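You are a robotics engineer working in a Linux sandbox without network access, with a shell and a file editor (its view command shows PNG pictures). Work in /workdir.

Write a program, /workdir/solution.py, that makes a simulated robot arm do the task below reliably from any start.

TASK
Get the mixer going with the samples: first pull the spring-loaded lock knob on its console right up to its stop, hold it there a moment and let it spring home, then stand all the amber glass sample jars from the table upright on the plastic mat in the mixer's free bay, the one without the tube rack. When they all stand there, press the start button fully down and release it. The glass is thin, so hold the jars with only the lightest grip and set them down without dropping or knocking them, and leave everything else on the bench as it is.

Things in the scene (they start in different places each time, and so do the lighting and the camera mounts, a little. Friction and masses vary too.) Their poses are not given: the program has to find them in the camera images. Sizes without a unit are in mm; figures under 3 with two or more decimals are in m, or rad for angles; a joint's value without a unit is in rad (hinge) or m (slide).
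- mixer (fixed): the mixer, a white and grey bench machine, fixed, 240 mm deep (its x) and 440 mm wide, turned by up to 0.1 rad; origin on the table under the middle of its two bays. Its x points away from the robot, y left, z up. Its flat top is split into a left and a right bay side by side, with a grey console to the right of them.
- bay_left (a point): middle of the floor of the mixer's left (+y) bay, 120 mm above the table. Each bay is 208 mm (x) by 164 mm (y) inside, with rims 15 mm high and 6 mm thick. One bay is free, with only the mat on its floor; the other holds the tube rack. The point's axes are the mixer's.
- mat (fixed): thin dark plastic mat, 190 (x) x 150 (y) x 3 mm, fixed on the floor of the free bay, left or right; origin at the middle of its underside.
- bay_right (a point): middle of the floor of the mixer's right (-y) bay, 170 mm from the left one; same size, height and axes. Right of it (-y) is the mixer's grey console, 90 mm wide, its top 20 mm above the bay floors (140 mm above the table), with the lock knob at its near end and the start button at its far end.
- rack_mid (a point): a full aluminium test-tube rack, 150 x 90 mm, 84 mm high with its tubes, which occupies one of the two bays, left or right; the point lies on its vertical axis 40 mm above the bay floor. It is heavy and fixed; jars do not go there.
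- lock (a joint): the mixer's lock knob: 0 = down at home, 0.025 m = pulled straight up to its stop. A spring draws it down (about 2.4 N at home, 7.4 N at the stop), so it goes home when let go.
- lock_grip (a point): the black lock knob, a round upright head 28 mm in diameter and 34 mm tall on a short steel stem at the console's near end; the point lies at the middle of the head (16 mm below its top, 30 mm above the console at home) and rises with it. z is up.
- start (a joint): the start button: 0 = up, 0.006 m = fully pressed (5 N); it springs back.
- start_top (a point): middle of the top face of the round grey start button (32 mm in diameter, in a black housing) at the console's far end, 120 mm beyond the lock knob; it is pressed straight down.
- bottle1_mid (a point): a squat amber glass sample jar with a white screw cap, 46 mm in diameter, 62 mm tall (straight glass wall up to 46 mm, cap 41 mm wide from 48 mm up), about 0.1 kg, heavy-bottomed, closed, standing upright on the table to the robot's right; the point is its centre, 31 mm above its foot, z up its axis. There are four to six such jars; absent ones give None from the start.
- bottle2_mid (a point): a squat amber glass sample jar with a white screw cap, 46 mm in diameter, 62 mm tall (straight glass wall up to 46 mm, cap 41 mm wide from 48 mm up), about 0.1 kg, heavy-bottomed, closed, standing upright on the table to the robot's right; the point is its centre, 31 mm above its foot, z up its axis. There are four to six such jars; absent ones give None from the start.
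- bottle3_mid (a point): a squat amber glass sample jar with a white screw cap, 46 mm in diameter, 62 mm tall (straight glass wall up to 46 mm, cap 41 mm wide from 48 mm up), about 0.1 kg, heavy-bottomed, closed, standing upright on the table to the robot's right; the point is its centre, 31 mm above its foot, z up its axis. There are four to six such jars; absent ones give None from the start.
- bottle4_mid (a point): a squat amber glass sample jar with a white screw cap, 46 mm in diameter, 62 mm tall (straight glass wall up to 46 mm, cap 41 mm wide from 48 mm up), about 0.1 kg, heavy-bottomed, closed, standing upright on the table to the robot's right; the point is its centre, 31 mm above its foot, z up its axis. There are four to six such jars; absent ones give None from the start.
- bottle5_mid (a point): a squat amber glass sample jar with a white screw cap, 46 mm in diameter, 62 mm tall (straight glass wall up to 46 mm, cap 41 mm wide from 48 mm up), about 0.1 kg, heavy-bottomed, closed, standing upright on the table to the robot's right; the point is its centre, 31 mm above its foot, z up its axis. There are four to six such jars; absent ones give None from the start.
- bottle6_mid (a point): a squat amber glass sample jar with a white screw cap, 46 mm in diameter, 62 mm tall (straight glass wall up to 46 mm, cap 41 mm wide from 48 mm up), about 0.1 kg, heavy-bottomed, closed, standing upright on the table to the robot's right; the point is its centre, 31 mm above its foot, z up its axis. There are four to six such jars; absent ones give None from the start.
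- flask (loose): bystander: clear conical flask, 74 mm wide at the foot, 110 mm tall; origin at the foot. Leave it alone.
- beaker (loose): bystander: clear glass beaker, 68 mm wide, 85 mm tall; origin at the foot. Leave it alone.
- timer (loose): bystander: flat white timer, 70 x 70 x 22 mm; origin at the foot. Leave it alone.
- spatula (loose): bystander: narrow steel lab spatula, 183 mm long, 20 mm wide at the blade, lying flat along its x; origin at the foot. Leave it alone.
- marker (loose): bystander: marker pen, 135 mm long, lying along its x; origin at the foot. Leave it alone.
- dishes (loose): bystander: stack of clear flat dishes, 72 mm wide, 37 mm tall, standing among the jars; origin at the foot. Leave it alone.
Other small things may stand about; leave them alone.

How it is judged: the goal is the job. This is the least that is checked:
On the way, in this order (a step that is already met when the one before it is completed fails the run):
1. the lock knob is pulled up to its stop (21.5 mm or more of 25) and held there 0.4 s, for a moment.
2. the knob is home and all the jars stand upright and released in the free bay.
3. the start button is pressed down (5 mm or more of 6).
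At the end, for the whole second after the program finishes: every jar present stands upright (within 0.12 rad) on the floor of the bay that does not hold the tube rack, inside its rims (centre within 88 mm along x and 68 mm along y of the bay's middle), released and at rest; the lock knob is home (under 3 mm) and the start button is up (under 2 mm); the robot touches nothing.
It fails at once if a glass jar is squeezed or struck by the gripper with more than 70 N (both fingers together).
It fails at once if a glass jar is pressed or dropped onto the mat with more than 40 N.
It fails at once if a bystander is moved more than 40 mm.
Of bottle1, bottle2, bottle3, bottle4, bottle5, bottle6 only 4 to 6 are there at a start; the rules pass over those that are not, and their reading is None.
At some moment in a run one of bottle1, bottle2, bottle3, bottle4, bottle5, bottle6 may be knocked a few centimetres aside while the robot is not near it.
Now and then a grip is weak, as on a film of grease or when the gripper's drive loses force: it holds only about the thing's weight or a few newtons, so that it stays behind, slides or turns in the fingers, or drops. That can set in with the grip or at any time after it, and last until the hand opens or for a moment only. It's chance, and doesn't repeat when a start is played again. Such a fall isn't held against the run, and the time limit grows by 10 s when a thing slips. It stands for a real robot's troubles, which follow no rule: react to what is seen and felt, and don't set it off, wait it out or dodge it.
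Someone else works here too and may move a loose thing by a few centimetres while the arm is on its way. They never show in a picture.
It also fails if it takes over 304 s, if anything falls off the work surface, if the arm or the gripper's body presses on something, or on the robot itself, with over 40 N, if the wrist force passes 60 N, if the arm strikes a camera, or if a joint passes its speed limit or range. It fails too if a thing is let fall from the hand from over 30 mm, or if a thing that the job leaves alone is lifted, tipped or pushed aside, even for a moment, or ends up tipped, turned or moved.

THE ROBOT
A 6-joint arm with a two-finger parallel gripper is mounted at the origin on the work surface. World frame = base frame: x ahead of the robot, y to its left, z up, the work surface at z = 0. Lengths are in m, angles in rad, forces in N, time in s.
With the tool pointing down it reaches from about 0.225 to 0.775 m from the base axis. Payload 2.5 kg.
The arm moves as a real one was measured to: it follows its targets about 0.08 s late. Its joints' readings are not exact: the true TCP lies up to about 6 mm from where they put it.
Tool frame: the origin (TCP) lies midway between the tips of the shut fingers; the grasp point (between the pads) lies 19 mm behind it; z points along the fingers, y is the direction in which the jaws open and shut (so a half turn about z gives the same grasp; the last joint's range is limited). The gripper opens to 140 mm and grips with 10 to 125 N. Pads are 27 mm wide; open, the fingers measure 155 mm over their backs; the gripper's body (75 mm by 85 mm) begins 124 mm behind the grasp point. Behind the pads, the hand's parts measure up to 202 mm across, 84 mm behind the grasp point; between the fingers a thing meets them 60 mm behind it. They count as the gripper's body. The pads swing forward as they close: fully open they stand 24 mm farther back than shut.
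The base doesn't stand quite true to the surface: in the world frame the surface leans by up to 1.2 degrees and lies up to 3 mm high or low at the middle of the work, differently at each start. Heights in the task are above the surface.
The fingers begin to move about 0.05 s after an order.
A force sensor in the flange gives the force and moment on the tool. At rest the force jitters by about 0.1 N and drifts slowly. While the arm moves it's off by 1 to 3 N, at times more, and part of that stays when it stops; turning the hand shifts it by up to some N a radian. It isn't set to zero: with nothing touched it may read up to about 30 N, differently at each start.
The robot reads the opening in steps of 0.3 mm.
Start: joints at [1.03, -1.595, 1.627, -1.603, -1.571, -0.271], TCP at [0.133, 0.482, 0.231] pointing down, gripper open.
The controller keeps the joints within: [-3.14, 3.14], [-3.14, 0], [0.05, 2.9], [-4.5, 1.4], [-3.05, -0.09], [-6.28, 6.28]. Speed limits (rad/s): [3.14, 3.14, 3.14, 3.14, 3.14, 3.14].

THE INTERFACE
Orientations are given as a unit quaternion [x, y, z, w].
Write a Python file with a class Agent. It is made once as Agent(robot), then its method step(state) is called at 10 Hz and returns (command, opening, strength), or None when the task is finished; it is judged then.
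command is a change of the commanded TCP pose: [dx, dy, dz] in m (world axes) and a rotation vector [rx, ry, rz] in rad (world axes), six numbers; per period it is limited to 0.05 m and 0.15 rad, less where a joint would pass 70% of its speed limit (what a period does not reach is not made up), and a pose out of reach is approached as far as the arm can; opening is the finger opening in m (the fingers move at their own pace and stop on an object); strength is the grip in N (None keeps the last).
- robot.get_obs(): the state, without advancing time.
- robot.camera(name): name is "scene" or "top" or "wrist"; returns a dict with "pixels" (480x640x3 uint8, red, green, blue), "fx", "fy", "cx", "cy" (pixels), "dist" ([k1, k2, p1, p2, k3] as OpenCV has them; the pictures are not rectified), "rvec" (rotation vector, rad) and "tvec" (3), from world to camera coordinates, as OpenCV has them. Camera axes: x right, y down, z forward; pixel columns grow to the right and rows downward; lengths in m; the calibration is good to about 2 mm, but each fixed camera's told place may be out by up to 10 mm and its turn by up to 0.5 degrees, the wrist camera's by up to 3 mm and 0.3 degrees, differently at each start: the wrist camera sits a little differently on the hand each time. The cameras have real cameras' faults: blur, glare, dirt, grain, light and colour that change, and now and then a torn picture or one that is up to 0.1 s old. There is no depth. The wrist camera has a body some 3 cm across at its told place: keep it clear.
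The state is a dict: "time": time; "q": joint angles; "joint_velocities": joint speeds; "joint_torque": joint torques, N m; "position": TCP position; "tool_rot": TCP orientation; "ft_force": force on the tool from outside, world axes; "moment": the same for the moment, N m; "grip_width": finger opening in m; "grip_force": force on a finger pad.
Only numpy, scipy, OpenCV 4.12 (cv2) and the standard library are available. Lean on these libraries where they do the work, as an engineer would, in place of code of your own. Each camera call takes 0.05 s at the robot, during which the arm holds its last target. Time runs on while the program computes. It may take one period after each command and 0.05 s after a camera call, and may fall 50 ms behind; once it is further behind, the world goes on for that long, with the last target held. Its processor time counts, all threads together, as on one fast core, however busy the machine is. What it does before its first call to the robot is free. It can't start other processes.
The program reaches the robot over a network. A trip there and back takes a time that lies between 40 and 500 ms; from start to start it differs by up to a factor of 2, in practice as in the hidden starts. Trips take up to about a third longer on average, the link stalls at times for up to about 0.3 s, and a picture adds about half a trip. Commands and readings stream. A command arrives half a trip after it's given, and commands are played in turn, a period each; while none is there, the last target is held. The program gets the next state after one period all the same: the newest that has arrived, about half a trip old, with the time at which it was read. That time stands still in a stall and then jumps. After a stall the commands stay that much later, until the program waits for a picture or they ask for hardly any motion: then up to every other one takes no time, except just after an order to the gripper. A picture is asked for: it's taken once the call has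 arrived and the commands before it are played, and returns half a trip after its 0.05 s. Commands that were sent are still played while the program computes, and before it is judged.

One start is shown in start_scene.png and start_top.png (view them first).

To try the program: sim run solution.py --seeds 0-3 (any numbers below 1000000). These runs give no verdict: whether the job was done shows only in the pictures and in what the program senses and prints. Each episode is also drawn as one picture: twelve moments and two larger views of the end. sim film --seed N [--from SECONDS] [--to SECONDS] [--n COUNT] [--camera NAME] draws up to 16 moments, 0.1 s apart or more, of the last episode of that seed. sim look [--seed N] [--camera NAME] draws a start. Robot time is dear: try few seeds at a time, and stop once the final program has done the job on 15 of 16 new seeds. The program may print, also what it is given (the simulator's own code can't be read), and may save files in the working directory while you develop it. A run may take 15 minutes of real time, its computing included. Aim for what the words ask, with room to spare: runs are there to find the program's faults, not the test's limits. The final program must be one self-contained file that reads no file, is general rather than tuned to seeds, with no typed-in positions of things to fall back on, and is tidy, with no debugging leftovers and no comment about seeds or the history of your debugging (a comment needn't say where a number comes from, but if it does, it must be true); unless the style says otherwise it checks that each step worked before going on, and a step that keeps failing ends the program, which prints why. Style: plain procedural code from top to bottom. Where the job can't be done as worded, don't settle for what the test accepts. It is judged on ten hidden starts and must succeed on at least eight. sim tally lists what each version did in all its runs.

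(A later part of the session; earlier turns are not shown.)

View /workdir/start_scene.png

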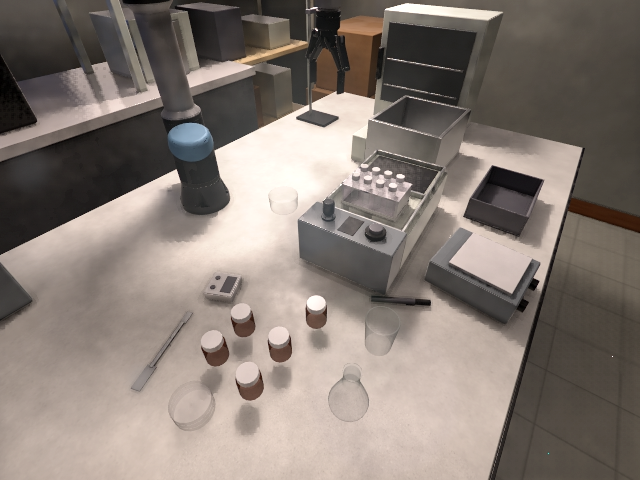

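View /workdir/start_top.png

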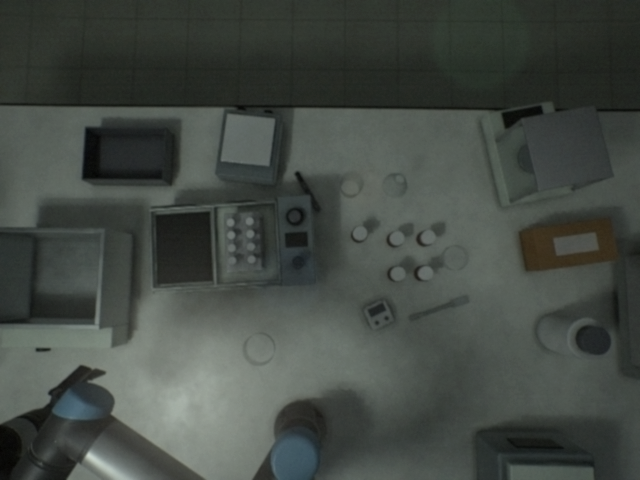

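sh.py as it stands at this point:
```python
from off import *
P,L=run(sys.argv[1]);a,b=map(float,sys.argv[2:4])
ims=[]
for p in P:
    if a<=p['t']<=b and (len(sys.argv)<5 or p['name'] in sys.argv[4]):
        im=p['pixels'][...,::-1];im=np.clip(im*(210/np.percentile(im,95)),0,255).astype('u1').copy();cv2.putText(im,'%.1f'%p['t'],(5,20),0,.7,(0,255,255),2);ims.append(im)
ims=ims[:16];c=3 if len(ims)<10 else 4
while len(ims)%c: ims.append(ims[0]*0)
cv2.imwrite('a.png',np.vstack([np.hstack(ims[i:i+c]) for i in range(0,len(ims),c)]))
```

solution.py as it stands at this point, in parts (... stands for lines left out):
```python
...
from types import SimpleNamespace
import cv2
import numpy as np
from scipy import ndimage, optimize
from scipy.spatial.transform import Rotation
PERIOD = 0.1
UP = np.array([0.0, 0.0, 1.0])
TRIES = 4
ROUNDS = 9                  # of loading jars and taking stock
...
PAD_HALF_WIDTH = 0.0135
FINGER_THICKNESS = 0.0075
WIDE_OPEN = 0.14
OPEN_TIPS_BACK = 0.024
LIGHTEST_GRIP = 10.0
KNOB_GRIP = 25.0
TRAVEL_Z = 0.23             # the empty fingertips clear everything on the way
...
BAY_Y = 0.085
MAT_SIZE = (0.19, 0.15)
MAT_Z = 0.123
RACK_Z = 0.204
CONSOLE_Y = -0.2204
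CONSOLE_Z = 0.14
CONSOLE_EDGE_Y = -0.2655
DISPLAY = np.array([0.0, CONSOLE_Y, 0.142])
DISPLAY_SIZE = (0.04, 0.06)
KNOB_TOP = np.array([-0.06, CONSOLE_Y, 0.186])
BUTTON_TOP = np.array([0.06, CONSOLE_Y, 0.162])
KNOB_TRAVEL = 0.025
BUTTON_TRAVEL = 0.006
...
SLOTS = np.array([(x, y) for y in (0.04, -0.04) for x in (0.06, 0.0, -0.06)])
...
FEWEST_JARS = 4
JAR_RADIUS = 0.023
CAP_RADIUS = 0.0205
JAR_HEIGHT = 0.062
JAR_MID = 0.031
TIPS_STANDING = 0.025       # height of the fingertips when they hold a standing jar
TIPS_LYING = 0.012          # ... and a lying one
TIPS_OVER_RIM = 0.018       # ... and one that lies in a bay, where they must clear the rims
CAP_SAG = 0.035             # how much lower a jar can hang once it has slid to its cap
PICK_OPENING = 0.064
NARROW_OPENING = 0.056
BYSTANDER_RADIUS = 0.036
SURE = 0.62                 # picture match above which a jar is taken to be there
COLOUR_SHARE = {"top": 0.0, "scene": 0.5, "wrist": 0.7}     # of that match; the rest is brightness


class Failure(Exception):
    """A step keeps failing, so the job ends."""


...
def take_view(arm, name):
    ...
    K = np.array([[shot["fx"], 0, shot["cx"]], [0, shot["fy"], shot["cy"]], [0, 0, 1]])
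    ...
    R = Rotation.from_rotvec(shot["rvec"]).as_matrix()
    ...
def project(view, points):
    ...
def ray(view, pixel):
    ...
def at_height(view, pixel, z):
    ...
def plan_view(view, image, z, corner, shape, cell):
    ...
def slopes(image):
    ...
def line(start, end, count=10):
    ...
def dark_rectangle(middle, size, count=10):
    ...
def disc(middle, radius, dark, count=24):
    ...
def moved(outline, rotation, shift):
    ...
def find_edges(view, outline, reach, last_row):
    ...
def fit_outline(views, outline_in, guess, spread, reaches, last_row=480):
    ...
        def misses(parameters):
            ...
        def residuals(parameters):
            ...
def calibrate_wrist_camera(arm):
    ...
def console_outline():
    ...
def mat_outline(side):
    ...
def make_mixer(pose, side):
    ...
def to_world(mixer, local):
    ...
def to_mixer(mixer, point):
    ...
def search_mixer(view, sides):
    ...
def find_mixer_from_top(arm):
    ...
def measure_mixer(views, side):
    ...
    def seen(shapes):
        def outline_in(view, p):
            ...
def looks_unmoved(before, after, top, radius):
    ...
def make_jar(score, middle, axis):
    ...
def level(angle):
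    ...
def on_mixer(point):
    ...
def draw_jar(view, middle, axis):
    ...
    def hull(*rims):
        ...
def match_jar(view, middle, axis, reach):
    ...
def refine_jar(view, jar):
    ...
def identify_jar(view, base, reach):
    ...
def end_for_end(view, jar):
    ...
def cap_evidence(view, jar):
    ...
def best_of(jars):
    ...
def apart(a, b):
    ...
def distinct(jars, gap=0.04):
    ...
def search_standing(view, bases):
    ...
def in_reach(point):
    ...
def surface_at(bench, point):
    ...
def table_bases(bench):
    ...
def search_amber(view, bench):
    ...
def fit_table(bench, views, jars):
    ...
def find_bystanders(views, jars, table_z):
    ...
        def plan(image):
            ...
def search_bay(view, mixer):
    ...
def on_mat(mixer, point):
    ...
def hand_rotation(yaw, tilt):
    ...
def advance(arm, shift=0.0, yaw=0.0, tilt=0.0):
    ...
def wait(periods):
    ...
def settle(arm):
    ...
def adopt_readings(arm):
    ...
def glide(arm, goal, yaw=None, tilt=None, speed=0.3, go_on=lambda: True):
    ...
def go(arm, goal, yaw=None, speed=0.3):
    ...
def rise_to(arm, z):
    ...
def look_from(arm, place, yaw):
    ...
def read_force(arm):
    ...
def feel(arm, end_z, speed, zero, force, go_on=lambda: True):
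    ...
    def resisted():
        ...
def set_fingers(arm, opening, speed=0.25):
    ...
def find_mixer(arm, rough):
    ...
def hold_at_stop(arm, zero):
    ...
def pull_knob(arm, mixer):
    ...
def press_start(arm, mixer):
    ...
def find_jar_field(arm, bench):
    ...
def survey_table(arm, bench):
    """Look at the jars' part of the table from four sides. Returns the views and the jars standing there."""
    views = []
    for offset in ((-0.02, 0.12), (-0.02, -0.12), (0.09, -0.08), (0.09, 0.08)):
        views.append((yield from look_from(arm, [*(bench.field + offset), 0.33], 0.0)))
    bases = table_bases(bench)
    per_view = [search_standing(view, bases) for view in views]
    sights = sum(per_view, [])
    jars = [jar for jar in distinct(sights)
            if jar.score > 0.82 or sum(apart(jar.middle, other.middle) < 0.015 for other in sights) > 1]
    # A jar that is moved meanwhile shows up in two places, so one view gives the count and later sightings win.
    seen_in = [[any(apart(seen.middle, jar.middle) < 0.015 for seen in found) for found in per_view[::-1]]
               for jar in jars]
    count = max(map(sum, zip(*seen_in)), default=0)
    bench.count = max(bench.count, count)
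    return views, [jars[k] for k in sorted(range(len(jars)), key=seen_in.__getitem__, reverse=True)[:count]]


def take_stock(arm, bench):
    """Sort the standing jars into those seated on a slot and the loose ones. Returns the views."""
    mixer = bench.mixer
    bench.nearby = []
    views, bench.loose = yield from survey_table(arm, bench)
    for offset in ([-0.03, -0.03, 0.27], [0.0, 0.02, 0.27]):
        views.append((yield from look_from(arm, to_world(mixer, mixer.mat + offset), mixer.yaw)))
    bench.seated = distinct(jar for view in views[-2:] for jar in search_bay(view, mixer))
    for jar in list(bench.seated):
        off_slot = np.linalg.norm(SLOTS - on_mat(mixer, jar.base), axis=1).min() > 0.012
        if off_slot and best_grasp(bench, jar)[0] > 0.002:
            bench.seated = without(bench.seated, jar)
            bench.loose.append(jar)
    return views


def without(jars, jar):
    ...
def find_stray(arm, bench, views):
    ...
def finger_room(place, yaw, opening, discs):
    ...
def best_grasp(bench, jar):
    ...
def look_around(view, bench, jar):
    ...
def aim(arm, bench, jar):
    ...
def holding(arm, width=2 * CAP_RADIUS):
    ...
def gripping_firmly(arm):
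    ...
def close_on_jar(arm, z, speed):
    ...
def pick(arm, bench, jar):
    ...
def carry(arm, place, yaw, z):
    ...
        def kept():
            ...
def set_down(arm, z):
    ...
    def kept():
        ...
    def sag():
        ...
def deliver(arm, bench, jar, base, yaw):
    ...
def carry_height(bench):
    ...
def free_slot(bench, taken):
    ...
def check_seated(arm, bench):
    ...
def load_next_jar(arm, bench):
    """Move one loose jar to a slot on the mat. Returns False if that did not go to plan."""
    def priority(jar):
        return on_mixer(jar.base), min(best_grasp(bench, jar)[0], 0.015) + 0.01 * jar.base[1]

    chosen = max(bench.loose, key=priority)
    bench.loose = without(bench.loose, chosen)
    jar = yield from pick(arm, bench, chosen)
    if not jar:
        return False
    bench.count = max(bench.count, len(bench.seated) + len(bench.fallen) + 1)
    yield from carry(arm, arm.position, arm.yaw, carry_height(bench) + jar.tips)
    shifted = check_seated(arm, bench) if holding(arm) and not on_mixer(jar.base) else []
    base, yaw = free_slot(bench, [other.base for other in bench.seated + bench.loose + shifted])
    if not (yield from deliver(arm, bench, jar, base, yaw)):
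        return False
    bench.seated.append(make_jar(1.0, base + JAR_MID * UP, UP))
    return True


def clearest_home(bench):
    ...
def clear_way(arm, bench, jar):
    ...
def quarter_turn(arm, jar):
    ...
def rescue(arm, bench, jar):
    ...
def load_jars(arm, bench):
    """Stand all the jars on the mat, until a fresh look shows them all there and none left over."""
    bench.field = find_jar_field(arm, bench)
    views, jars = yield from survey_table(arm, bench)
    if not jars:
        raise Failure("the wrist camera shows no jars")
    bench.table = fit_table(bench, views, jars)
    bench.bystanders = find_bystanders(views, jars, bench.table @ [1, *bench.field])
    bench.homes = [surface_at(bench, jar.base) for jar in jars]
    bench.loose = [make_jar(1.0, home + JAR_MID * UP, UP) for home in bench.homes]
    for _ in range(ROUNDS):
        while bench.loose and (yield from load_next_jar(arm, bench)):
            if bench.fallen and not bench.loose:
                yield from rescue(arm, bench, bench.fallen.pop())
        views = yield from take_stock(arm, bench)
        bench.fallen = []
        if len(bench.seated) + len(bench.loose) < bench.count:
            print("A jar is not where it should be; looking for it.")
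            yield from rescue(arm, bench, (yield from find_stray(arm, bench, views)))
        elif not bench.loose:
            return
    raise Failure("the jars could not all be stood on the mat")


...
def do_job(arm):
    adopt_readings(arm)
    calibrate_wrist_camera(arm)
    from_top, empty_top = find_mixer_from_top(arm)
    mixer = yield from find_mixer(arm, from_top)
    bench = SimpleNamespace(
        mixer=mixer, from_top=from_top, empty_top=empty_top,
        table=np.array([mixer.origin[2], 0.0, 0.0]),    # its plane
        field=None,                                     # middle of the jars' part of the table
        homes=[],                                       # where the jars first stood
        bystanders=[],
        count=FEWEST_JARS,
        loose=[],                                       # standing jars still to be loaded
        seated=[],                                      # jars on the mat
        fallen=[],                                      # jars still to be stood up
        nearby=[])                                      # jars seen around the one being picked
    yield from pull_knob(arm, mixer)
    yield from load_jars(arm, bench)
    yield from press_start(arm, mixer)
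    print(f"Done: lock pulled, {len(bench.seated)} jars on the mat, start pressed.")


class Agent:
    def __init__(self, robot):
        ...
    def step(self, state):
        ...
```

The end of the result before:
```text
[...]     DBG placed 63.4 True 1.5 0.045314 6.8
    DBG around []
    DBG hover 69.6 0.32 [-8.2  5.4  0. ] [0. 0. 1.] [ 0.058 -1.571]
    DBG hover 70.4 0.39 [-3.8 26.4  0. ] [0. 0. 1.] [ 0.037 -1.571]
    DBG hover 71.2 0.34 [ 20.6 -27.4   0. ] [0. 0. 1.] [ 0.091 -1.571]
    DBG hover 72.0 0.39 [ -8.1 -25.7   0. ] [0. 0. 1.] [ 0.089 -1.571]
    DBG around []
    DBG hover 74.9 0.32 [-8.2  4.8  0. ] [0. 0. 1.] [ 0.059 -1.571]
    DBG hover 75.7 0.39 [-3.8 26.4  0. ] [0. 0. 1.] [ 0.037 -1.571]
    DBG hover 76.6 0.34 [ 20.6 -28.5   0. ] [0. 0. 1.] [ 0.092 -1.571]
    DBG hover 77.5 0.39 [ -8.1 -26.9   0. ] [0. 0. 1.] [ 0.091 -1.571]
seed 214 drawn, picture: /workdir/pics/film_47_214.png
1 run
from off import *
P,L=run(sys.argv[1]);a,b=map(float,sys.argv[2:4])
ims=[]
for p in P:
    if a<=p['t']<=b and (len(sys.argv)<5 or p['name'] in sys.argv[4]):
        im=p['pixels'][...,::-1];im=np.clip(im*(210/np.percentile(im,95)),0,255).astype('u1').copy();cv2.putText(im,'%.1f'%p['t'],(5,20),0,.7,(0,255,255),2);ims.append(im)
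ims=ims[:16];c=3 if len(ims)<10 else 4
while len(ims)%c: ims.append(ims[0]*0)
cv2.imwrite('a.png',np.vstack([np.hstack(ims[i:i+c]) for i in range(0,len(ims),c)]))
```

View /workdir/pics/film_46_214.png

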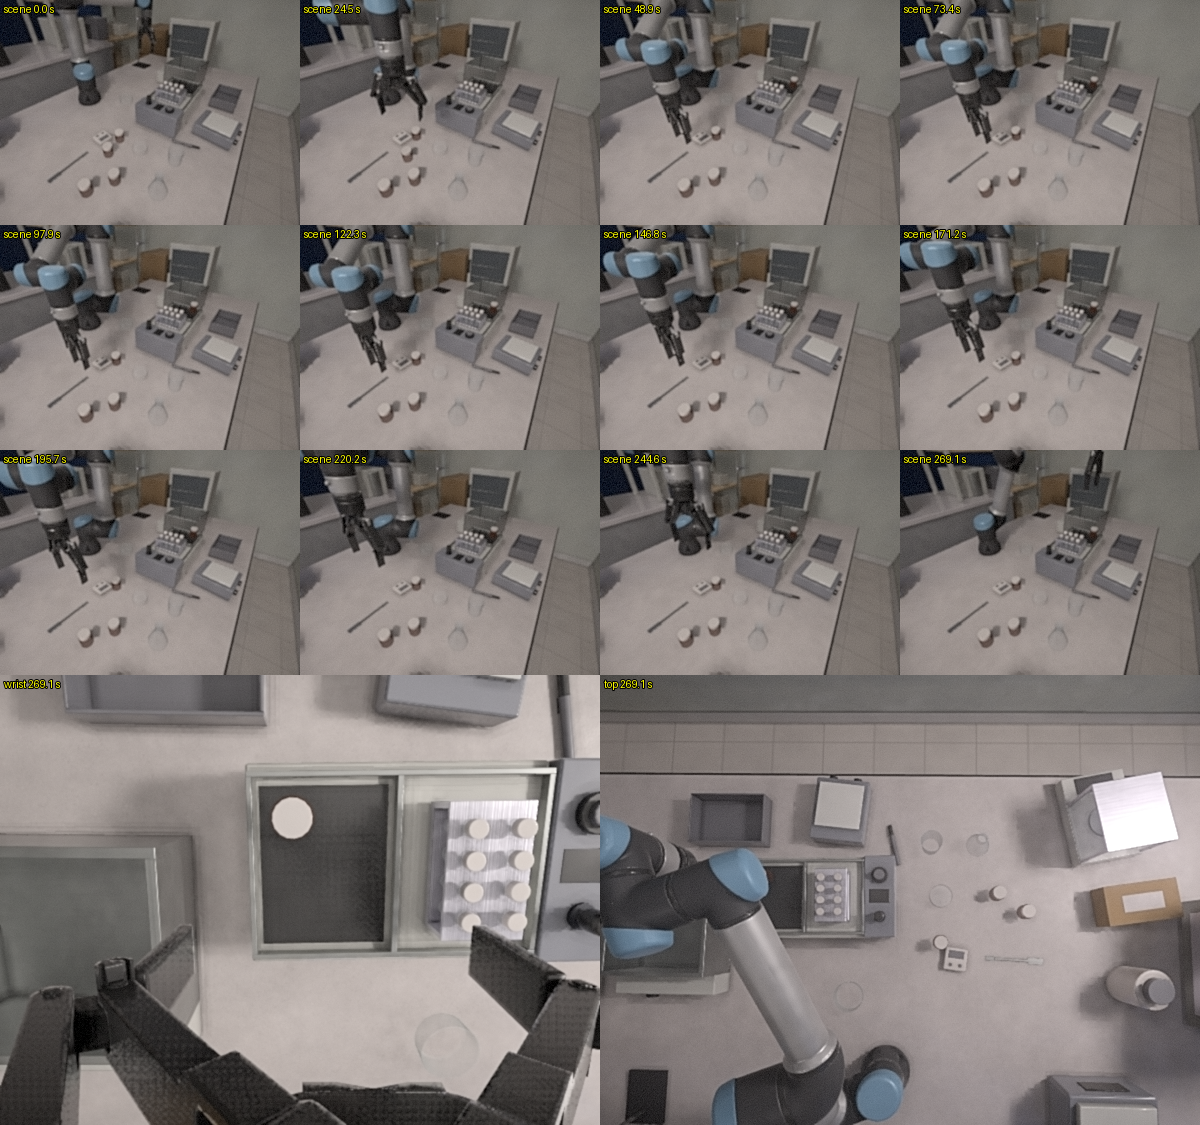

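```bash
cd /workdir && python3 sh.py 622947 15 30 wrist; cat off.py; ls d/*.pkl | wc -l; ls -la d | tail -50
```

View /workdir/a.png

```text
import pickle,glob,sys,time,numpy as np,cv2
from solution import *
np.set_printoptions(precision=4,suppress=True,linewidth=220)
def mk(p,shift=None):
    if 'st' in p: p=dict(p,tcp=p['st']['position'],q=p['st']['tool_rot'],shift=np.zeros(3))
    arm=SimpleNamespace(robot=SimpleNamespace(camera=lambda n:p),position=p['tcp'],rotation=Rotation.from_quat(p['q']),camera_shift=p['shift'] if shift is None else shift)
    return take_view(arm,p['name'])
def run(id): return pickle.load(open(glob.glob('d/r_*%s*'%id)[0],'rb'))
16
total 388904
drwxr-xr-x 2 agent agent     4096 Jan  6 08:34 .
drwxr-xr-x 6 agent agent     4096 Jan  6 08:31 ..
-rw-r--r-- 1 agent agent 10217293 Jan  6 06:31 f_1799217077820.pkl
-rw-r--r-- 1 agent agent 10217293 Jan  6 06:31 f_1799217079125.pkl
-rw-r--r-- 1 agent agent 10217293 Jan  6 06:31 f_1799217080562.pkl
-rw-r--r-- 1 agent agent 10217293 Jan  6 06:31 f_1799217081446.pkl
-rw-r--r-- 1 agent agent 10217293 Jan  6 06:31 f_1799217097128.pkl
-rw-r--r-- 1 agent agent 10217293 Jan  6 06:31 f_1799217100766.pkl
-rw-r--r-- 1 agent agent 49078197 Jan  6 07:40 r_051195.pkl
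-rw-r--r-- 1 agent agent 36407040 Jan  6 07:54 r_085930.pkl
-rw-r--r-- 1 agent agent 31111168 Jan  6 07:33 r_204099.pkl
-rw-r--r-- 1 agent agent 59666142 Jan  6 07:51 r_220707.pkl
-rw-r--r-- 1 agent agent 44277501 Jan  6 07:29 r_417599.pkl
-rw-r--r-- 1 agent agent 33612941 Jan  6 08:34 r_622947.pkl
-rw-r--r-- 1 agent agent 38548937 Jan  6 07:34 r_713687.pkl
-rw-r--r-- 1 agent agent 38656543 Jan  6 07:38 r_818532.pkl
-rw-r--r-- 1 agent agent  2766467 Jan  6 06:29 s_1799216948054.pkl
-rw-r--r-- 1 agent agent  2766467 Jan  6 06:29 s_1799216948113.pkl
```

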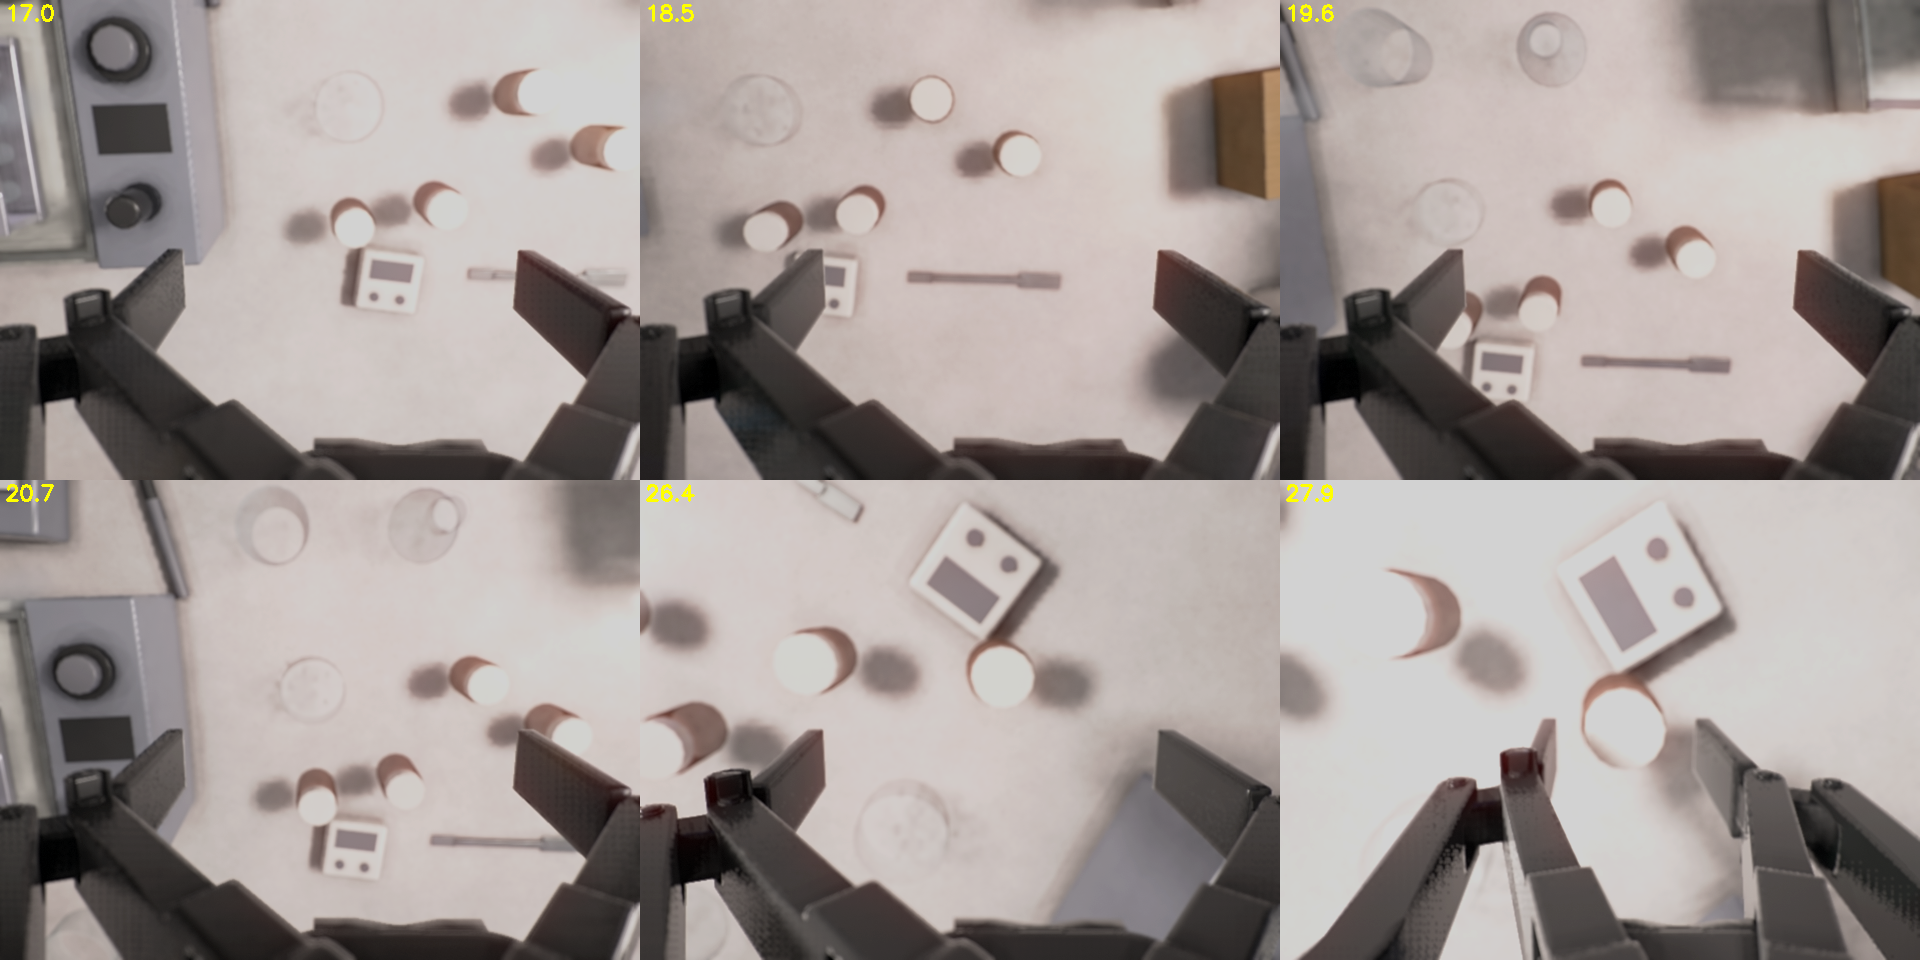

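```bash
cd /workdir && cat > an20.py <<'E'
from off import *
def strength(v,j):
    g,c,(x,y)=draw_jar(v,j.middle,j.axis)
    if x<0 or y<0: return np.nan,np.nan
    a=v.amber[y:,x:][:g.shape[0],:g.shape[1]];gr=v.grey[y:,x:][:g.shape[0],:g.shape[1]]
    if a.shape!=g.shape: return np.nan,np.nan
    reg=((g-g.mean())*a).sum()/((g-g.mean())**2).sum()
    return np.average(a,weights=g)-np.average(a,weights=1-g),reg
grid=[np.array([x,y,0.]) for x in np.arange(.25,.76,.05) for y in np.arange(-.65,-.08,.05)]
for f in sorted(glob.glob('d/r_*')):
    P,L=pickle.load(open(f,'rb'));print(f)
    n=0
    for p in P:
        if p['name']=='wrist' and abs(p['tcp'][2]-.33)<.002 and p['tcp'][1]<-.1 and n<4 or (p['name']=='scene' and n==0):
            n+=p['name']=='wrist'
            v=mk(p)
            print('  ',p['name'],'%.1f'%p['t'],' '.join('(%.2f,%.2f) %.2f/%.3f/%.3f |'%(*j.middle[:2],j.score,*strength(v,j)) for j in sorted(search_standing(v,grid),key=lambda j:j.middle[1])))
for f in sorted(glob.glob('d/f_*')):
    P=pickle.load(open(f,'rb'));print(f)
    P=P[0] if isinstance(P,tuple) else P
    for p in P:
        if p['name']=='wrist' and p['st']['position'][1]<-.1:
            v=mk(p)
            print('  %.2f'%p['st']['position'][2],' '.join('(%.2f,%.2f) %.2f/%.3f/%.3f |'%(*j.middle[:2],j.score,*strength(v,j)) for j in sorted(search_standing(v,grid),key=lambda j:j.middle[1])))
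E
python3 an20.py
```

```text
d/r_051195.pkl
   scene 13.5 (0.43,-0.35) 0.88/0.065/0.080 | (0.55,-0.34) 0.88/0.061/0.078 | (0.54,-0.25) 0.83/0.062/0.079 | (0.43,-0.25) 0.78/0.059/0.074 | (0.42,-0.17) 0.87/0.060/0.077 | (0.55,-0.16) 0.88/0.058/0.075 |
   wrist 15.4 (0.45,-0.36) 0.93/0.054/0.063 | (0.57,-0.35) 0.92/0.049/0.057 | (0.45,-0.26) 0.89/0.050/0.062 | (0.56,-0.26) 0.89/0.045/0.057 | (0.44,-0.18) 0.85/0.049/0.066 | (0.56,-0.17) 0.79/0.032/0.051 |
   wrist 16.8 (0.44,-0.36) 0.85/0.038/0.054 | (0.56,-0.35) 0.65/0.014/0.031 | (0.44,-0.26) 0.90/0.044/0.056 | (0.55,-0.26) 0.91/0.037/0.050 | (0.43,-0.18) 0.91/0.047/0.056 | (0.56,-0.17) 0.92/0.044/0.052 |
   wrist 17.8 (0.44,-0.36) 0.91/0.052/0.063 | (0.56,-0.35) 0.83/0.038/0.054 | (0.44,-0.26) 0.90/0.049/0.060 | (0.55,-0.26) 0.89/0.041/0.055 | (0.43,-0.18) 0.65/0.037/0.044 | (0.56,-0.17) 0.91/0.044/0.054 |
   wrist 19.0 (0.45,-0.36) 0.82/0.056/0.065 | (0.57,-0.35) 0.92/0.053/0.063 | (0.56,-0.26) 0.88/0.050/0.064 | (0.45,-0.26) 0.91/0.055/0.066 | (0.43,-0.18) 0.90/0.054/0.066 | (0.56,-0.17) 0.84/0.043/0.062 |
d/r_085930.pkl
   scene 13.4 (0.51,-0.45) 0.92/0.103/0.124 | (0.45,-0.34) 0.90/0.103/0.125 | (0.56,-0.27) 0.89/0.083/0.104 | (0.43,-0.25) 0.85/0.099/0.122 | (0.55,-0.16) 0.93/0.109/0.137 |
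   wrist 15.2 (0.52,-0.45) 0.93/0.055/0.064 | (0.45,-0.35) 0.92/0.056/0.068 | (0.56,-0.27) 0.90/0.046/0.062 | (0.56,-0.16) 0.74/0.018/0.046 |
   wrist 16.7 (0.51,-0.45) 0.82/0.035/0.059 | (0.45,-0.35) 0.90/0.052/0.068 | (0.56,-0.27) 0.90/0.056/0.071 | (0.43,-0.26) 0.90/0.057/0.069 | (0.55,-0.17) 0.91/0.066/0.077 |
   wrist 17.8 (0.51,-0.46) 0.62/0.015/0.019 | (0.45,-0.35) 0.92/0.063/0.076 | (0.56,-0.27) 0.90/0.055/0.070 | (0.43,-0.26) 0.89/0.063/0.074 | (0.55,-0.17) 0.92/0.065/0.077 |
   wrist 19.0 (0.45,-0.35) 0.92/0.061/0.072 | (0.44,-0.26) 0.90/0.058/0.070 | (0.56,-0.17) 0.90/0.052/0.070 |
d/r_204099.pkl
   scene 13.4 (0.42,-0.34) 0.92/0.108/0.132 | (0.55,-0.26) 0.86/0.101/0.127 | (0.44,-0.17) 0.88/0.103/0.130 | (0.54,-0.16) 0.79/0.095/0.120 |
   wrist 15.0 (0.44,-0.34) 0.92/0.104/0.122 | (0.56,-0.26) 0.86/0.091/0.113 | (0.45,-0.17) 0.81/0.079/0.109 |
   wrist 16.4 (0.43,-0.34) 0.85/0.080/0.110 | (0.56,-0.26) 0.81/0.069/0.095 | (0.45,-0.17) 0.86/0.087/0.105 | (0.55,-0.16) 0.88/0.088/0.106 |
   wrist 17.5 (0.43,-0.34) 0.90/0.103/0.125 | (0.56,-0.26) 0.82/0.078/0.107 | (0.45,-0.17) 0.65/0.065/0.078 | (0.55,-0.16) 0.86/0.089/0.109 |
   wrist 18.7 (0.43,-0.34) 0.90/0.105/0.122 | (0.56,-0.26) 0.85/0.089/0.114 | (0.45,-0.17) 0.89/0.099/0.121 | (0.55,-0.16) 0.81/0.076/0.107 |
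d/r_220707.pkl
   scene 14.3 (0.49,-0.45) 0.90/0.081/0.099 | (0.44,-0.35) 0.91/0.087/0.107 | (0.55,-0.34) 0.90/0.085/0.106 | (0.45,-0.26) 0.88/0.089/0.112 | (0.55,-0.25) 0.89/0.086/0.109 | (0.56,-0.16) 0.91/0.090/0.115 |
   wrist 16.3 (0.50,-0.46) 0.90/0.093/0.107 | (0.45,-0.36) 0.89/0.092/0.109 | (0.56,-0.35) 0.86/0.087/0.105 | (0.45,-0.26) 0.85/0.080/0.102 | (0.56,-0.25) 0.74/0.062/0.088 |
   wrist 17.8 (0.49,-0.45) 0.78/0.065/0.099 | (0.44,-0.36) 0.84/0.090/0.120 | (0.55,-0.35) 0.73/0.063/0.106 | (0.45,-0.26) 0.86/0.095/0.117 | (0.55,-0.25) 0.86/0.096/0.119 | (0.56,-0.16) 0.90/0.100/0.117 |
   wrist 18.9 (0.50,-0.46) 0.88/0.092/0.112 | (0.44,-0.36) 0.89/0.096/0.116 | (0.55,-0.35) 0.84/0.085/0.115 | (0.45,-0.26) 0.89/0.093/0.111 | (0.55,-0.25) 0.85/0.092/0.115 | (0.56,-0.16) 0.88/0.098/0.116 |
   wrist 20.1 (0.50,-0.46) 0.63/0.062/0.071 | (0.45,-0.36) 0.89/0.095/0.111 | (0.56,-0.35) 0.87/0.089/0.109 | (0.45,-0.26) 0.88/0.093/0.112 | (0.56,-0.25) 0.83/0.081/0.108 | (0.56,-0.16) 0.83/0.080/0.110 |
d/r_417599.pkl
   scene 13.7 (0.55,-0.36) 0.92/0.160/0.198 | (0.43,-0.35) 0.93/0.160/0.195 | (0.55,-0.27) 0.94/0.160/0.202 | (0.42,-0.26) 0.89/0.153/0.190 | (0.43,-0.16) 0.94/0.161/0.203 | (0.57,-0.14) 0.95/0.164/0.209 |
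   wrist 15.4 (0.56,-0.36) 0.87/0.030/0.034 | (0.45,-0.35) 0.92/0.044/0.051 | (0.57,-0.27) 0.87/0.032/0.039 | (0.44,-0.26) 0.90/0.045/0.055 | (0.44,-0.16) 0.80/0.034/0.046 |
   wrist 16.9 (0.44,-0.36) 0.77/0.037/0.050 | (0.56,-0.27) 0.85/0.043/0.063 | (0.43,-0.26) 0.85/0.058/0.073 | (0.44,-0.17) 0.80/0.036/0.042 | (0.58,-0.14) 0.93/0.063/0.074 |
   wrist 18.0 (0.56,-0.37) 0.70/0.024/0.032 | (0.44,-0.36) 0.93/0.060/0.073 | (0.56,-0.27) 0.84/0.043/0.059 | (0.43,-0.26) 0.93/0.065/0.078 | (0.58,-0.15) 0.91/0.060/0.073 |
   wrist 19.2 (0.45,-0.35) 0.82/0.052/0.060 | (0.57,-0.27) 0.86/0.032/0.041 | (0.44,-0.26) 0.93/0.056/0.066 | (0.44,-0.17) 0.93/0.061/0.074 | (0.58,-0.14) 0.86/0.043/0.067 |
d/r_622947.pkl
   scene 13.4 (0.56,-0.35) 0.82/0.046/0.057 | (0.45,-0.27) 0.85/0.069/0.085 | (0.43,-0.17) 0.87/0.073/0.092 |
   scene 13.4 (0.56,-0.35) 0.83/0.049/0.060 | (0.45,-0.27) 0.85/0.072/0.089 | (0.43,-0.17) 0.87/0.077/0.096 |
   scene 13.4 (0.56,-0.35) 0.84/0.051/0.063 | (0.45,-0.27) 0.85/0.073/0.090 | (0.43,-0.17) 0.87/0.077/0.096 |
   scene 13.4 (0.56,-0.35) 0.83/0.048/0.059 | (0.45,-0.27) 0.85/0.071/0.088 | (0.43,-0.17) 0.87/0.075/0.094 |
   scene 13.4 (0.56,-0.35) 0.83/0.049/0.060 | (0.45,-0.27) 0.85/0.072/0.089 | (0.43,-0.17) 0.87/0.077/0.096 |
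   scene 13.4 (0.56,-0.35) 0.83/0.047/0.058 | (0.45,-0.27) 0.85/0.071/0.088 | (0.43,-0.17) 0.87/0.075/0.095 |
   scene 13.4 (0.56,-0.35) 0.82/0.046/0.057 | (0.45,-0.27) 0.85/0.069/0.085 | (0.43,-0.17) 0.87/0.074/0.092 |
   scene 13.4 (0.56,-0.35) 0.83/0.049/0.060 | (0.45,-0.27) 0.85/0.072/0.089 | (0.43,-0.17) 0.87/0.077/0.096 |
   wrist 17.0 (0.51,-0.43) 0.78/0.147/0.169 | (0.56,-0.35) 0.90/0.155/0.183 | (0.45,-0.27) 0.91/0.150/0.184 | (0.43,-0.17) 0.77/0.120/0.157 |
   wrist 18.5 (0.34,-0.48) 0.66/0.029/0.034 | (0.50,-0.44) 0.78/0.125/0.183 | (0.35,-0.33) 0.74/0.039/0.048 | (0.44,-0.27) 0.86/0.121/0.154 | (0.42,-0.18) 0.87/0.091/0.108 |
   wrist 19.6 (0.35,-0.48) 0.70/0.024/0.027 | (0.50,-0.44) 0.86/0.147/0.179 | (0.56,-0.35) 0.84/0.137/0.192 | (0.35,-0.34) 0.70/0.031/0.037 | (0.44,-0.27) 0.90/0.124/0.150 |
   wrist 20.7 (0.56,-0.35) 0.89/0.153/0.184 | (0.45,-0.27) 0.91/0.121/0.144 | (0.43,-0.17) 0.83/0.108/0.130 |
d/r_713687.pkl
   scene 13.7 (0.51,-0.44) 0.89/0.083/0.100 | (0.57,-0.34) 0.89/0.080/0.099 | (0.57,-0.26) 0.89/0.087/0.109 | (0.45,-0.26) 0.89/0.093/0.116 |
   wrist 15.7 (0.51,-0.45) 0.92/0.078/0.091 | (0.57,-0.35) 0.88/0.072/0.092 | (0.57,-0.27) 0.77/0.034/0.057 | (0.45,-0.27) 0.93/0.061/0.081 |
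   wrist 17.1 (0.51,-0.45) 0.83/0.033/0.063 | (0.57,-0.35) 0.90/0.055/0.073 | (0.56,-0.27) 0.94/0.060/0.073 | (0.44,-0.27) 0.75/0.036/0.043 |
   wrist 18.2 (0.51,-0.45) 0.95/0.070/0.089 | (0.57,-0.35) 0.88/0.057/0.076 | (0.56,-0.27) 0.93/0.069/0.084 | (0.45,-0.27) 0.66/0.054/0.063 |
   wrist 19.5 (0.51,-0.45) 0.77/0.067/0.079 | (0.57,-0.35) 0.89/0.071/0.091 | (0.57,-0.27) 0.91/0.051/0.072 | (0.45,-0.27) 0.94/0.065/0.079 |
d/r_818532.pkl
   scene 13.8 (0.48,-0.43) 0.94/0.097/0.119 | (0.42,-0.36) 0.91/0.086/0.106 | (0.54,-0.26) 0.91/0.079/0.100 | (0.42,-0.18) 0.89/0.079/0.100 |
   wrist 15.6 (0.50,-0.43) 0.94/0.076/0.089 | (0.44,-0.36) 0.91/0.075/0.089 | (0.55,-0.26) 0.85/0.062/0.086 | (0.43,-0.18) 0.86/0.059/0.082 |
   wrist 17.0 (0.49,-0.43) 0.80/0.038/0.074 | (0.43,-0.36) 0.90/0.060/0.080 | (0.55,-0.26) 0.90/0.059/0.074 | (0.43,-0.18) 0.90/0.065/0.076 |
   wrist 18.1 (0.50,-0.43) 0.91/0.066/0.083 | (0.43,-0.36) 0.93/0.068/0.082 | (0.55,-0.26) 0.89/0.060/0.075 |
   wrist 19.3 (0.50,-0.43) 0.78/0.070/0.082 | (0.44,-0.36) 0.91/0.073/0.087 | (0.55,-0.26) 0.88/0.062/0.085 | (0.43,-0.18) 0.91/0.066/0.079 |
d/f_1799217077820.pkl
  0.30 (0.43,-0.36) 0.94/0.046/0.066 | (0.57,-0.35) 0.91/0.032/0.045 | (0.57,-0.26) 0.90/0.029/0.039 | (0.44,-0.25) 0.91/0.038/0.053 | (0.44,-0.17) 0.88/0.049/0.061 |
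  0.13 (0.57,-0.35) 0.78/0.029/0.039 | (0.46,-0.26) 0.92/0.053/0.060 | (0.57,-0.26) 0.85/0.025/0.032 |
  0.10 (0.57,-0.34) 0.68/0.031/0.034 | (0.46,-0.26) 0.73/0.030/0.038 | (0.57,-0.26) 0.77/0.021/0.023 | (0.44,-0.17) 0.87/0.046/0.051 |
d/f_1799217079125.pkl
  0.30 (0.46,-0.35) 0.90/0.039/0.067 | (0.57,-0.35) 0.93/0.068/0.094 | (0.57,-0.26) 0.93/0.060/0.081 | (0.56,-0.18) 0.66/0.046/0.056 | (0.45,-0.18) 0.92/0.056/0.069 |
  0.13 (0.57,-0.35) 0.91/0.081/0.107 | (0.57,-0.26) 0.92/0.062/0.079 | (0.56,-0.18) 0.90/0.077/0.087 |
  0.10 (0.57,-0.34) 0.65/0.082/0.090 | (0.57,-0.26) 0.95/0.101/0.111 | (0.45,-0.17) 0.90/0.082/0.092 |
d/f_1799217080562.pkl
  0.30 (0.58,-0.37) 0.85/0.070/0.095 | (0.43,-0.35) 0.75/0.054/0.079 | (0.57,-0.26) 0.84/0.075/0.099 | (0.45,-0.26) 0.79/0.062/0.089 | (0.45,-0.17) 0.88/0.075/0.092 |
  0.13 (0.43,-0.35) 0.69/0.056/0.063 | (0.57,-0.26) 0.81/0.079/0.100 | (0.44,-0.26) 0.86/0.075/0.085 |
  0.10 (0.57,-0.26) 0.91/0.090/0.099 | (0.45,-0.25) 0.75/0.073/0.090 | (0.44,-0.17) 0.79/0.081/0.090 |
d/f_1799217081446.pkl
  0.30 (0.57,-0.36) 0.87/0.048/0.065 | (0.45,-0.36) 0.84/0.055/0.086 | (0.45,-0.27) 0.86/0.050/0.076 | (0.56,-0.26) 0.85/0.041/0.057 |
  0.13 (0.45,-0.27) 0.91/0.076/0.087 | (0.56,-0.26) 0.84/0.048/0.062 |
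  0.10 (0.45,-0.27) 0.83/0.055/0.071 | (0.56,-0.26) 0.93/0.068/0.075 |
d/f_1799217097128.pkl
  0.30 (0.56,-0.36) 0.88/0.047/0.066 | (0.43,-0.26) 0.88/0.044/0.061 |
  0.13 (0.43,-0.26) 0.86/0.055/0.062 | (0.56,-0.17) 0.76/0.055/0.062 |
  0.10 (0.43,-0.26) 0.88/0.051/0.063 |
d/f_1799217100766.pkl
  0.30 (0.44,-0.37) 0.91/0.055/0.079 | (0.43,-0.27) 0.92/0.043/0.062 | (0.56,-0.25) 0.86/0.053/0.073 | (0.44,-0.17) 0.92/0.058/0.071 | (0.57,-0.16) 0.63/0.054/0.066 |
  0.13 (0.43,-0.27) 0.90/0.070/0.079 | (0.55,-0.25) 0.78/0.056/0.070 | (0.57,-0.16) 0.64/0.060/0.068 |
  0.10 (0.43,-0.27) 0.82/0.060/0.080 | (0.56,-0.25) 0.93/0.087/0.096 | (0.44,-0.17) 0.91/0.067/0.075 |
```

```bash
cd /workdir && python3 - <<'E'
s=open('dbg.py').read()
def r(a,b):
    global s
    assert s.count(a)==1,a
    s=s.replace(a,b)
r('''SURE = 0.62                 # picture match above which a jar is taken to be there
''','''LIKELY = 0.62               # picture match above which a jar is taken to be there
CERTAIN = 0.82              # ... and above which it needs no second look
''')
s=s.replace('SURE','LIKELY')
a=s.index('    jars = [jar for jar in distinct(sights)\n'); b=s.index('\n\ndef take_stock')
s=s[:a]+'''    jars = [jar for jar in distinct(sights)
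            if jar.score > CERTAIN or (sum(apart(jar.middle, other.middle) < 0.015 for other in sights) > 1
                                       and all(apart(jar.base, place) > 0.03 for place in bench.look_alikes))]
    if not jars:
        return views, []
    # A jar that is moved meanwhile shows up in two places, so one view gives the count and later sightings win.
    seen_in = np.array([[any(apart(seen.middle, jar.middle) < 0.015 for seen in found) for found in per_view]
                        for jar in jars])
    certain = np.array([jar.score > CERTAIN for jar in jars])
    bench.count = max(bench.count, seen_in[certain].sum(axis=0).max())
    latest_first = np.lexsort(~seen_in.T)
    return views, [jars[k] for k in latest_first[:seen_in.sum(axis=0).max()]]
'''+s[b:]
r('''    jar = yield from pick(arm, bench, chosen)
    if not jar:
        return False
''','''    jar = yield from pick(arm, bench, chosen)
    if not jar and chosen.score <= CERTAIN and not on_mixer(chosen.base):
        print("Something on the table only looked like a jar.")
        bench.look_alikes.append(chosen.base)
        return True
    if not jar:
        return False
''')
r('''    views, jars = yield from survey_table(arm, bench)
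    if not jars:
''','''    views, sighted = yield from survey_table(arm, bench)
    jars = [jar for jar in sighted if jar.score > CERTAIN]
    if not jars:
''')
r('''    bench.loose = [make_jar(1.0, home + JAR_MID * UP, UP) for home in bench.homes]
''','''    bench.loose = [make_jar(jar.score, surface_at(bench, jar.base) + JAR_MID * UP, UP) for jar in sighted]
''')
r('''        bystanders=[],
''','''        bystanders=[],
        look_alikes=[],                                 # places where a close look showed no jar
''')
open('dbg.py','w').write(s)
E
python3 - <<'E'
import numpy as np
rng=np.random.default_rng(0)
for _ in range(500):
    a=rng.random((rng.integers(1,8),4))>.4
    l=[list(r[::-1]) for r in a]
    assert list(np.lexsort(~a.T))==sorted(range(len(a)),key=l.__getitem__,reverse=True)
print('order same')
E
grep -v '"DBG' dbg.py > solution.py; python3 -m pyflakes solution.py; awk 'length>120{print FILENAME":"FNR}' solution.py; cat dbg.py tail.py > dev.py; sim run dev.py --seeds 214 | cut -c1-260
```

```text
order same
solution.py:785
seed 214: ran (185.09 s, 7.11 s of it while the program computed)
  peaks (forces smoothed over 0.04 s; joint_speed as a share of its limit): {'wrist_N': 18.58, 'joint_speed': 0.37}; upsets: ['bottle5 knocked at 21.9 s', 'bottle1 was moved 24 mm at 25.7 s']
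  printed:
    ID 622947
    DBG tips [40 40] [ 0.0016  0.001  -0.0014]
    DBG mixer 0.7705036163330078 [ 0.5285  0.2393  0.0031  0.0112 -0.0095  0.027   0.0129  0.0085 -0.0121] [137  92  78]
    DBG knob True 0.02576426497236592 -17.584709798915927
    DBG unmoved 0.9997622966766357 (10, 10)
    DBG scene [(0.87, [0.431, -0.177]), (0.85, [0.448, -0.271]), (0.83, [0.56, -0.35])]
    DBG wrist [([0.448, -0.268], [0.92, 0.86, 0.9, 0.91]), ([0.564, -0.348], [0.9, 0.84, 0.89]), ([0.425, -0.176], [0.77, 0.86, 0.83]), ([0.506, -0.438], [0.76, 0.78, 0.86]), ([0.346, -0.335], [0.73, 0.7]), ([0.351, -0.478], [0.65, 0.69]), ([0.414, -0.12], [0.
    DBG heights [[0.5285, 0.2393, 0.0031], [0.4443, -0.2698, -0.0032], [0.5629, -0.348, 0.0046], [0.4257, -0.1738, -0.0052], [0.503, -0.4391, -0.006]]
    DBG bystanders [(0.61, [0.551, -0.172]), (0.58, [0.719, -0.284]), (0.56, [0.359, -0.22]), (0.44, [0.718, -0.131]), (0.34, [0.539, -0.611]), (0.31, [0.44, -0.011]), (0.31, [0.242, -0.605])]
    DBG around [(0.76, [-22.0, 9.0, -0.0])]
    DBG hover 27.6 0.74 [-0.5  0.4  0. ] [0. 0. 1.] [ 0.015 -2.225]
    DBG mat []
    DBG placed 42.0 True 2.0 0.045314 5.2
    DBG around [(0.75, [10.0, -18.0, 0.0])]
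    DBG hover 48.4 0.83 [-0.   0.6  0. ] [0. 0. 1.] [ 0.039 -1.571]
    A jar slipped out of the fingers.
    DBG wrist [([0.456, -0.289], [0.9, 0.83, 0.9, 0.91]), ([0.564, -0.35], [0.9, 0.84, 0.88]), ([0.503, -0.44], [0.79, 0.77, 0.86]), ([0.344, -0.334], [0.74, 0.7]), ([0.347, -0.48], [0.66, 0.7])]
    DBG mat [(0.9, [60.0, 42.0])]
    DBG mat [(0.79, [61.0, 41.0])]
    DBG around [(0.81, [-2.0, 3.0, 0.0])]
    DBG hover 69.3 0.84 [-0.   0.6  0. ] [0. 0. 1.] [ 0.036 -1.571]
    The grip on a jar was blocked or weak; gripping again.
    DBG around [(0.8, [1.0, -1.0, 0.0])]
    DBG hover 76.6 0.83 [-0.6  0.6  0. ] [0. 0. 1.] [ 0.037 -1.571]
    DBG mat [(0.98, [60.0, 37.0])]
    DBG placed 91.5 True 1.7 0.045036 9.4
    DBG around []
    DBG hover 97.8 0.33 [-5.9  4.8  0. ] [0. 0. 1.] [ 0.056 -1.571]
    DBG hover 98.5 0.40 [-3.8 23.4  0. ] [0. 0. 1.] [ 0.038 -1.571]
    DBG hover 99.2 0.37 [ 22.7 -31.8   0. ] [0. 0. 1.] [ 0.078 -1.571]
    DBG hover 100.1 0.39 [ -5.8 -27.4   0. ] [0. 0. 1.] [ 0.082 -1.571]
    DBG around []
    DBG hover 102.8 0.33 [-5.8  3.6  0. ] [0. 0. 1.] [ 0.057 -1.571]
    DBG hover 103.7 0.38 [-3.8 22.8  0. ] [0. 0. 1.] [ 0.038 -1.571]
    DBG hover 104.6 0.37 [ 22.7 -31.3   0. ] [0. 0. 1.] [ 0.078 -1.571]
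    DBG hover 105.5 0.39 [ -6.4 -28.    0. ] [0. 0. 1.] [ 0.082 -1.571]
    Something on the table only looked like a jar.
    DBG around [(0.79, [-5.0, 3.0, 0.0])]
    DBG hover 109.8 0.82 [-0.6 -0.   0. ] [0. 0. 1.] [ 0.058 -1.571]
    DBG mat [(0.98, [60.0, 37.0]), (0.97, [-2.0, 37.0])]
    DBG placed 125.2 True 1.0 0.045591999999999994 6.8
    DBG around [(0.76, [-2.0, 3.0, 0.0])]
    DBG hover 131.8 0.82 [-0.6  0.6  0. ] [0. 0. 1.] [ 0.095 -1.571]
    DBG mat [(0.98, [-60.0, 35.0]), (0.98, [60.0, 37.0]), (0.98, [-2.0, 37.0])]
    DBG placed 147.0 True 2.0 0.045314 9.9
    DBG around []
    DBG hover 153.8 0.31 [-11.7   6.6   0. ] [0. 0. 1.] [ 0.09  -1.571]
    DBG hover 154.8 0.29 [-11.5   8.1   0. ] [0. 0. 1.] [ 0.091 -1.571]
    DBG hover 155.7 0.18 [14.  52.1  0. ] [0. 0. 1.] [ 0.142 -1.571]
    DBG hover 156.6 0.22 [-11.    4.1   0. ] [0. 0. 1.] [ 0.088 -1.571]
    DBG around []
    DBG hover 159.3 0.28 [-11.7   6.6   0. ] [0. 0. 1.] [ 0.09  -1.571]
    DBG hover 160.1 0.29 [-11.5   8.7   0. ] [0. 0. 1.] [ 0.092 -1.571]
    DBG hover 160.8 0.17 [-16.1   7.    0. ] [0. 0. 1.] [ 0.089 -1.571]
    DBG hover 161.8 0.21 [-11.    4.1   0. ] [0. 0. 1.] [ 0.088 -1.571]
    Something on the table only looked like a jar.
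    DBG wrist [([0.344, -0.334], [0.74, 0.7]), ([0.347, -0.482], [0.64, 0.69])]
    DBG mat [(0.9, [-0.0, 41.0]), (0.89, [60.0, 41.0]), (0.84, [-61.0, 40.0]), (0.84, [61.0, -38.0])]
    DBG mat [(0.88, [1.0, 40.0]), (0.87, [62.0, -39.0]), (0.82, [-61.0, 39.0]), (0.78, [61.0, 41.0])]
    DBG button True 0.0063910732758298006 0.004471408978721891
    DBG unmoved 0.9997608065605164 (10, 10)
    Done: lock pulled, 4 jars on the mat, start pressed.
seed 214 drawn, picture: /workdir/pics/film_48_214.png
1 run
```

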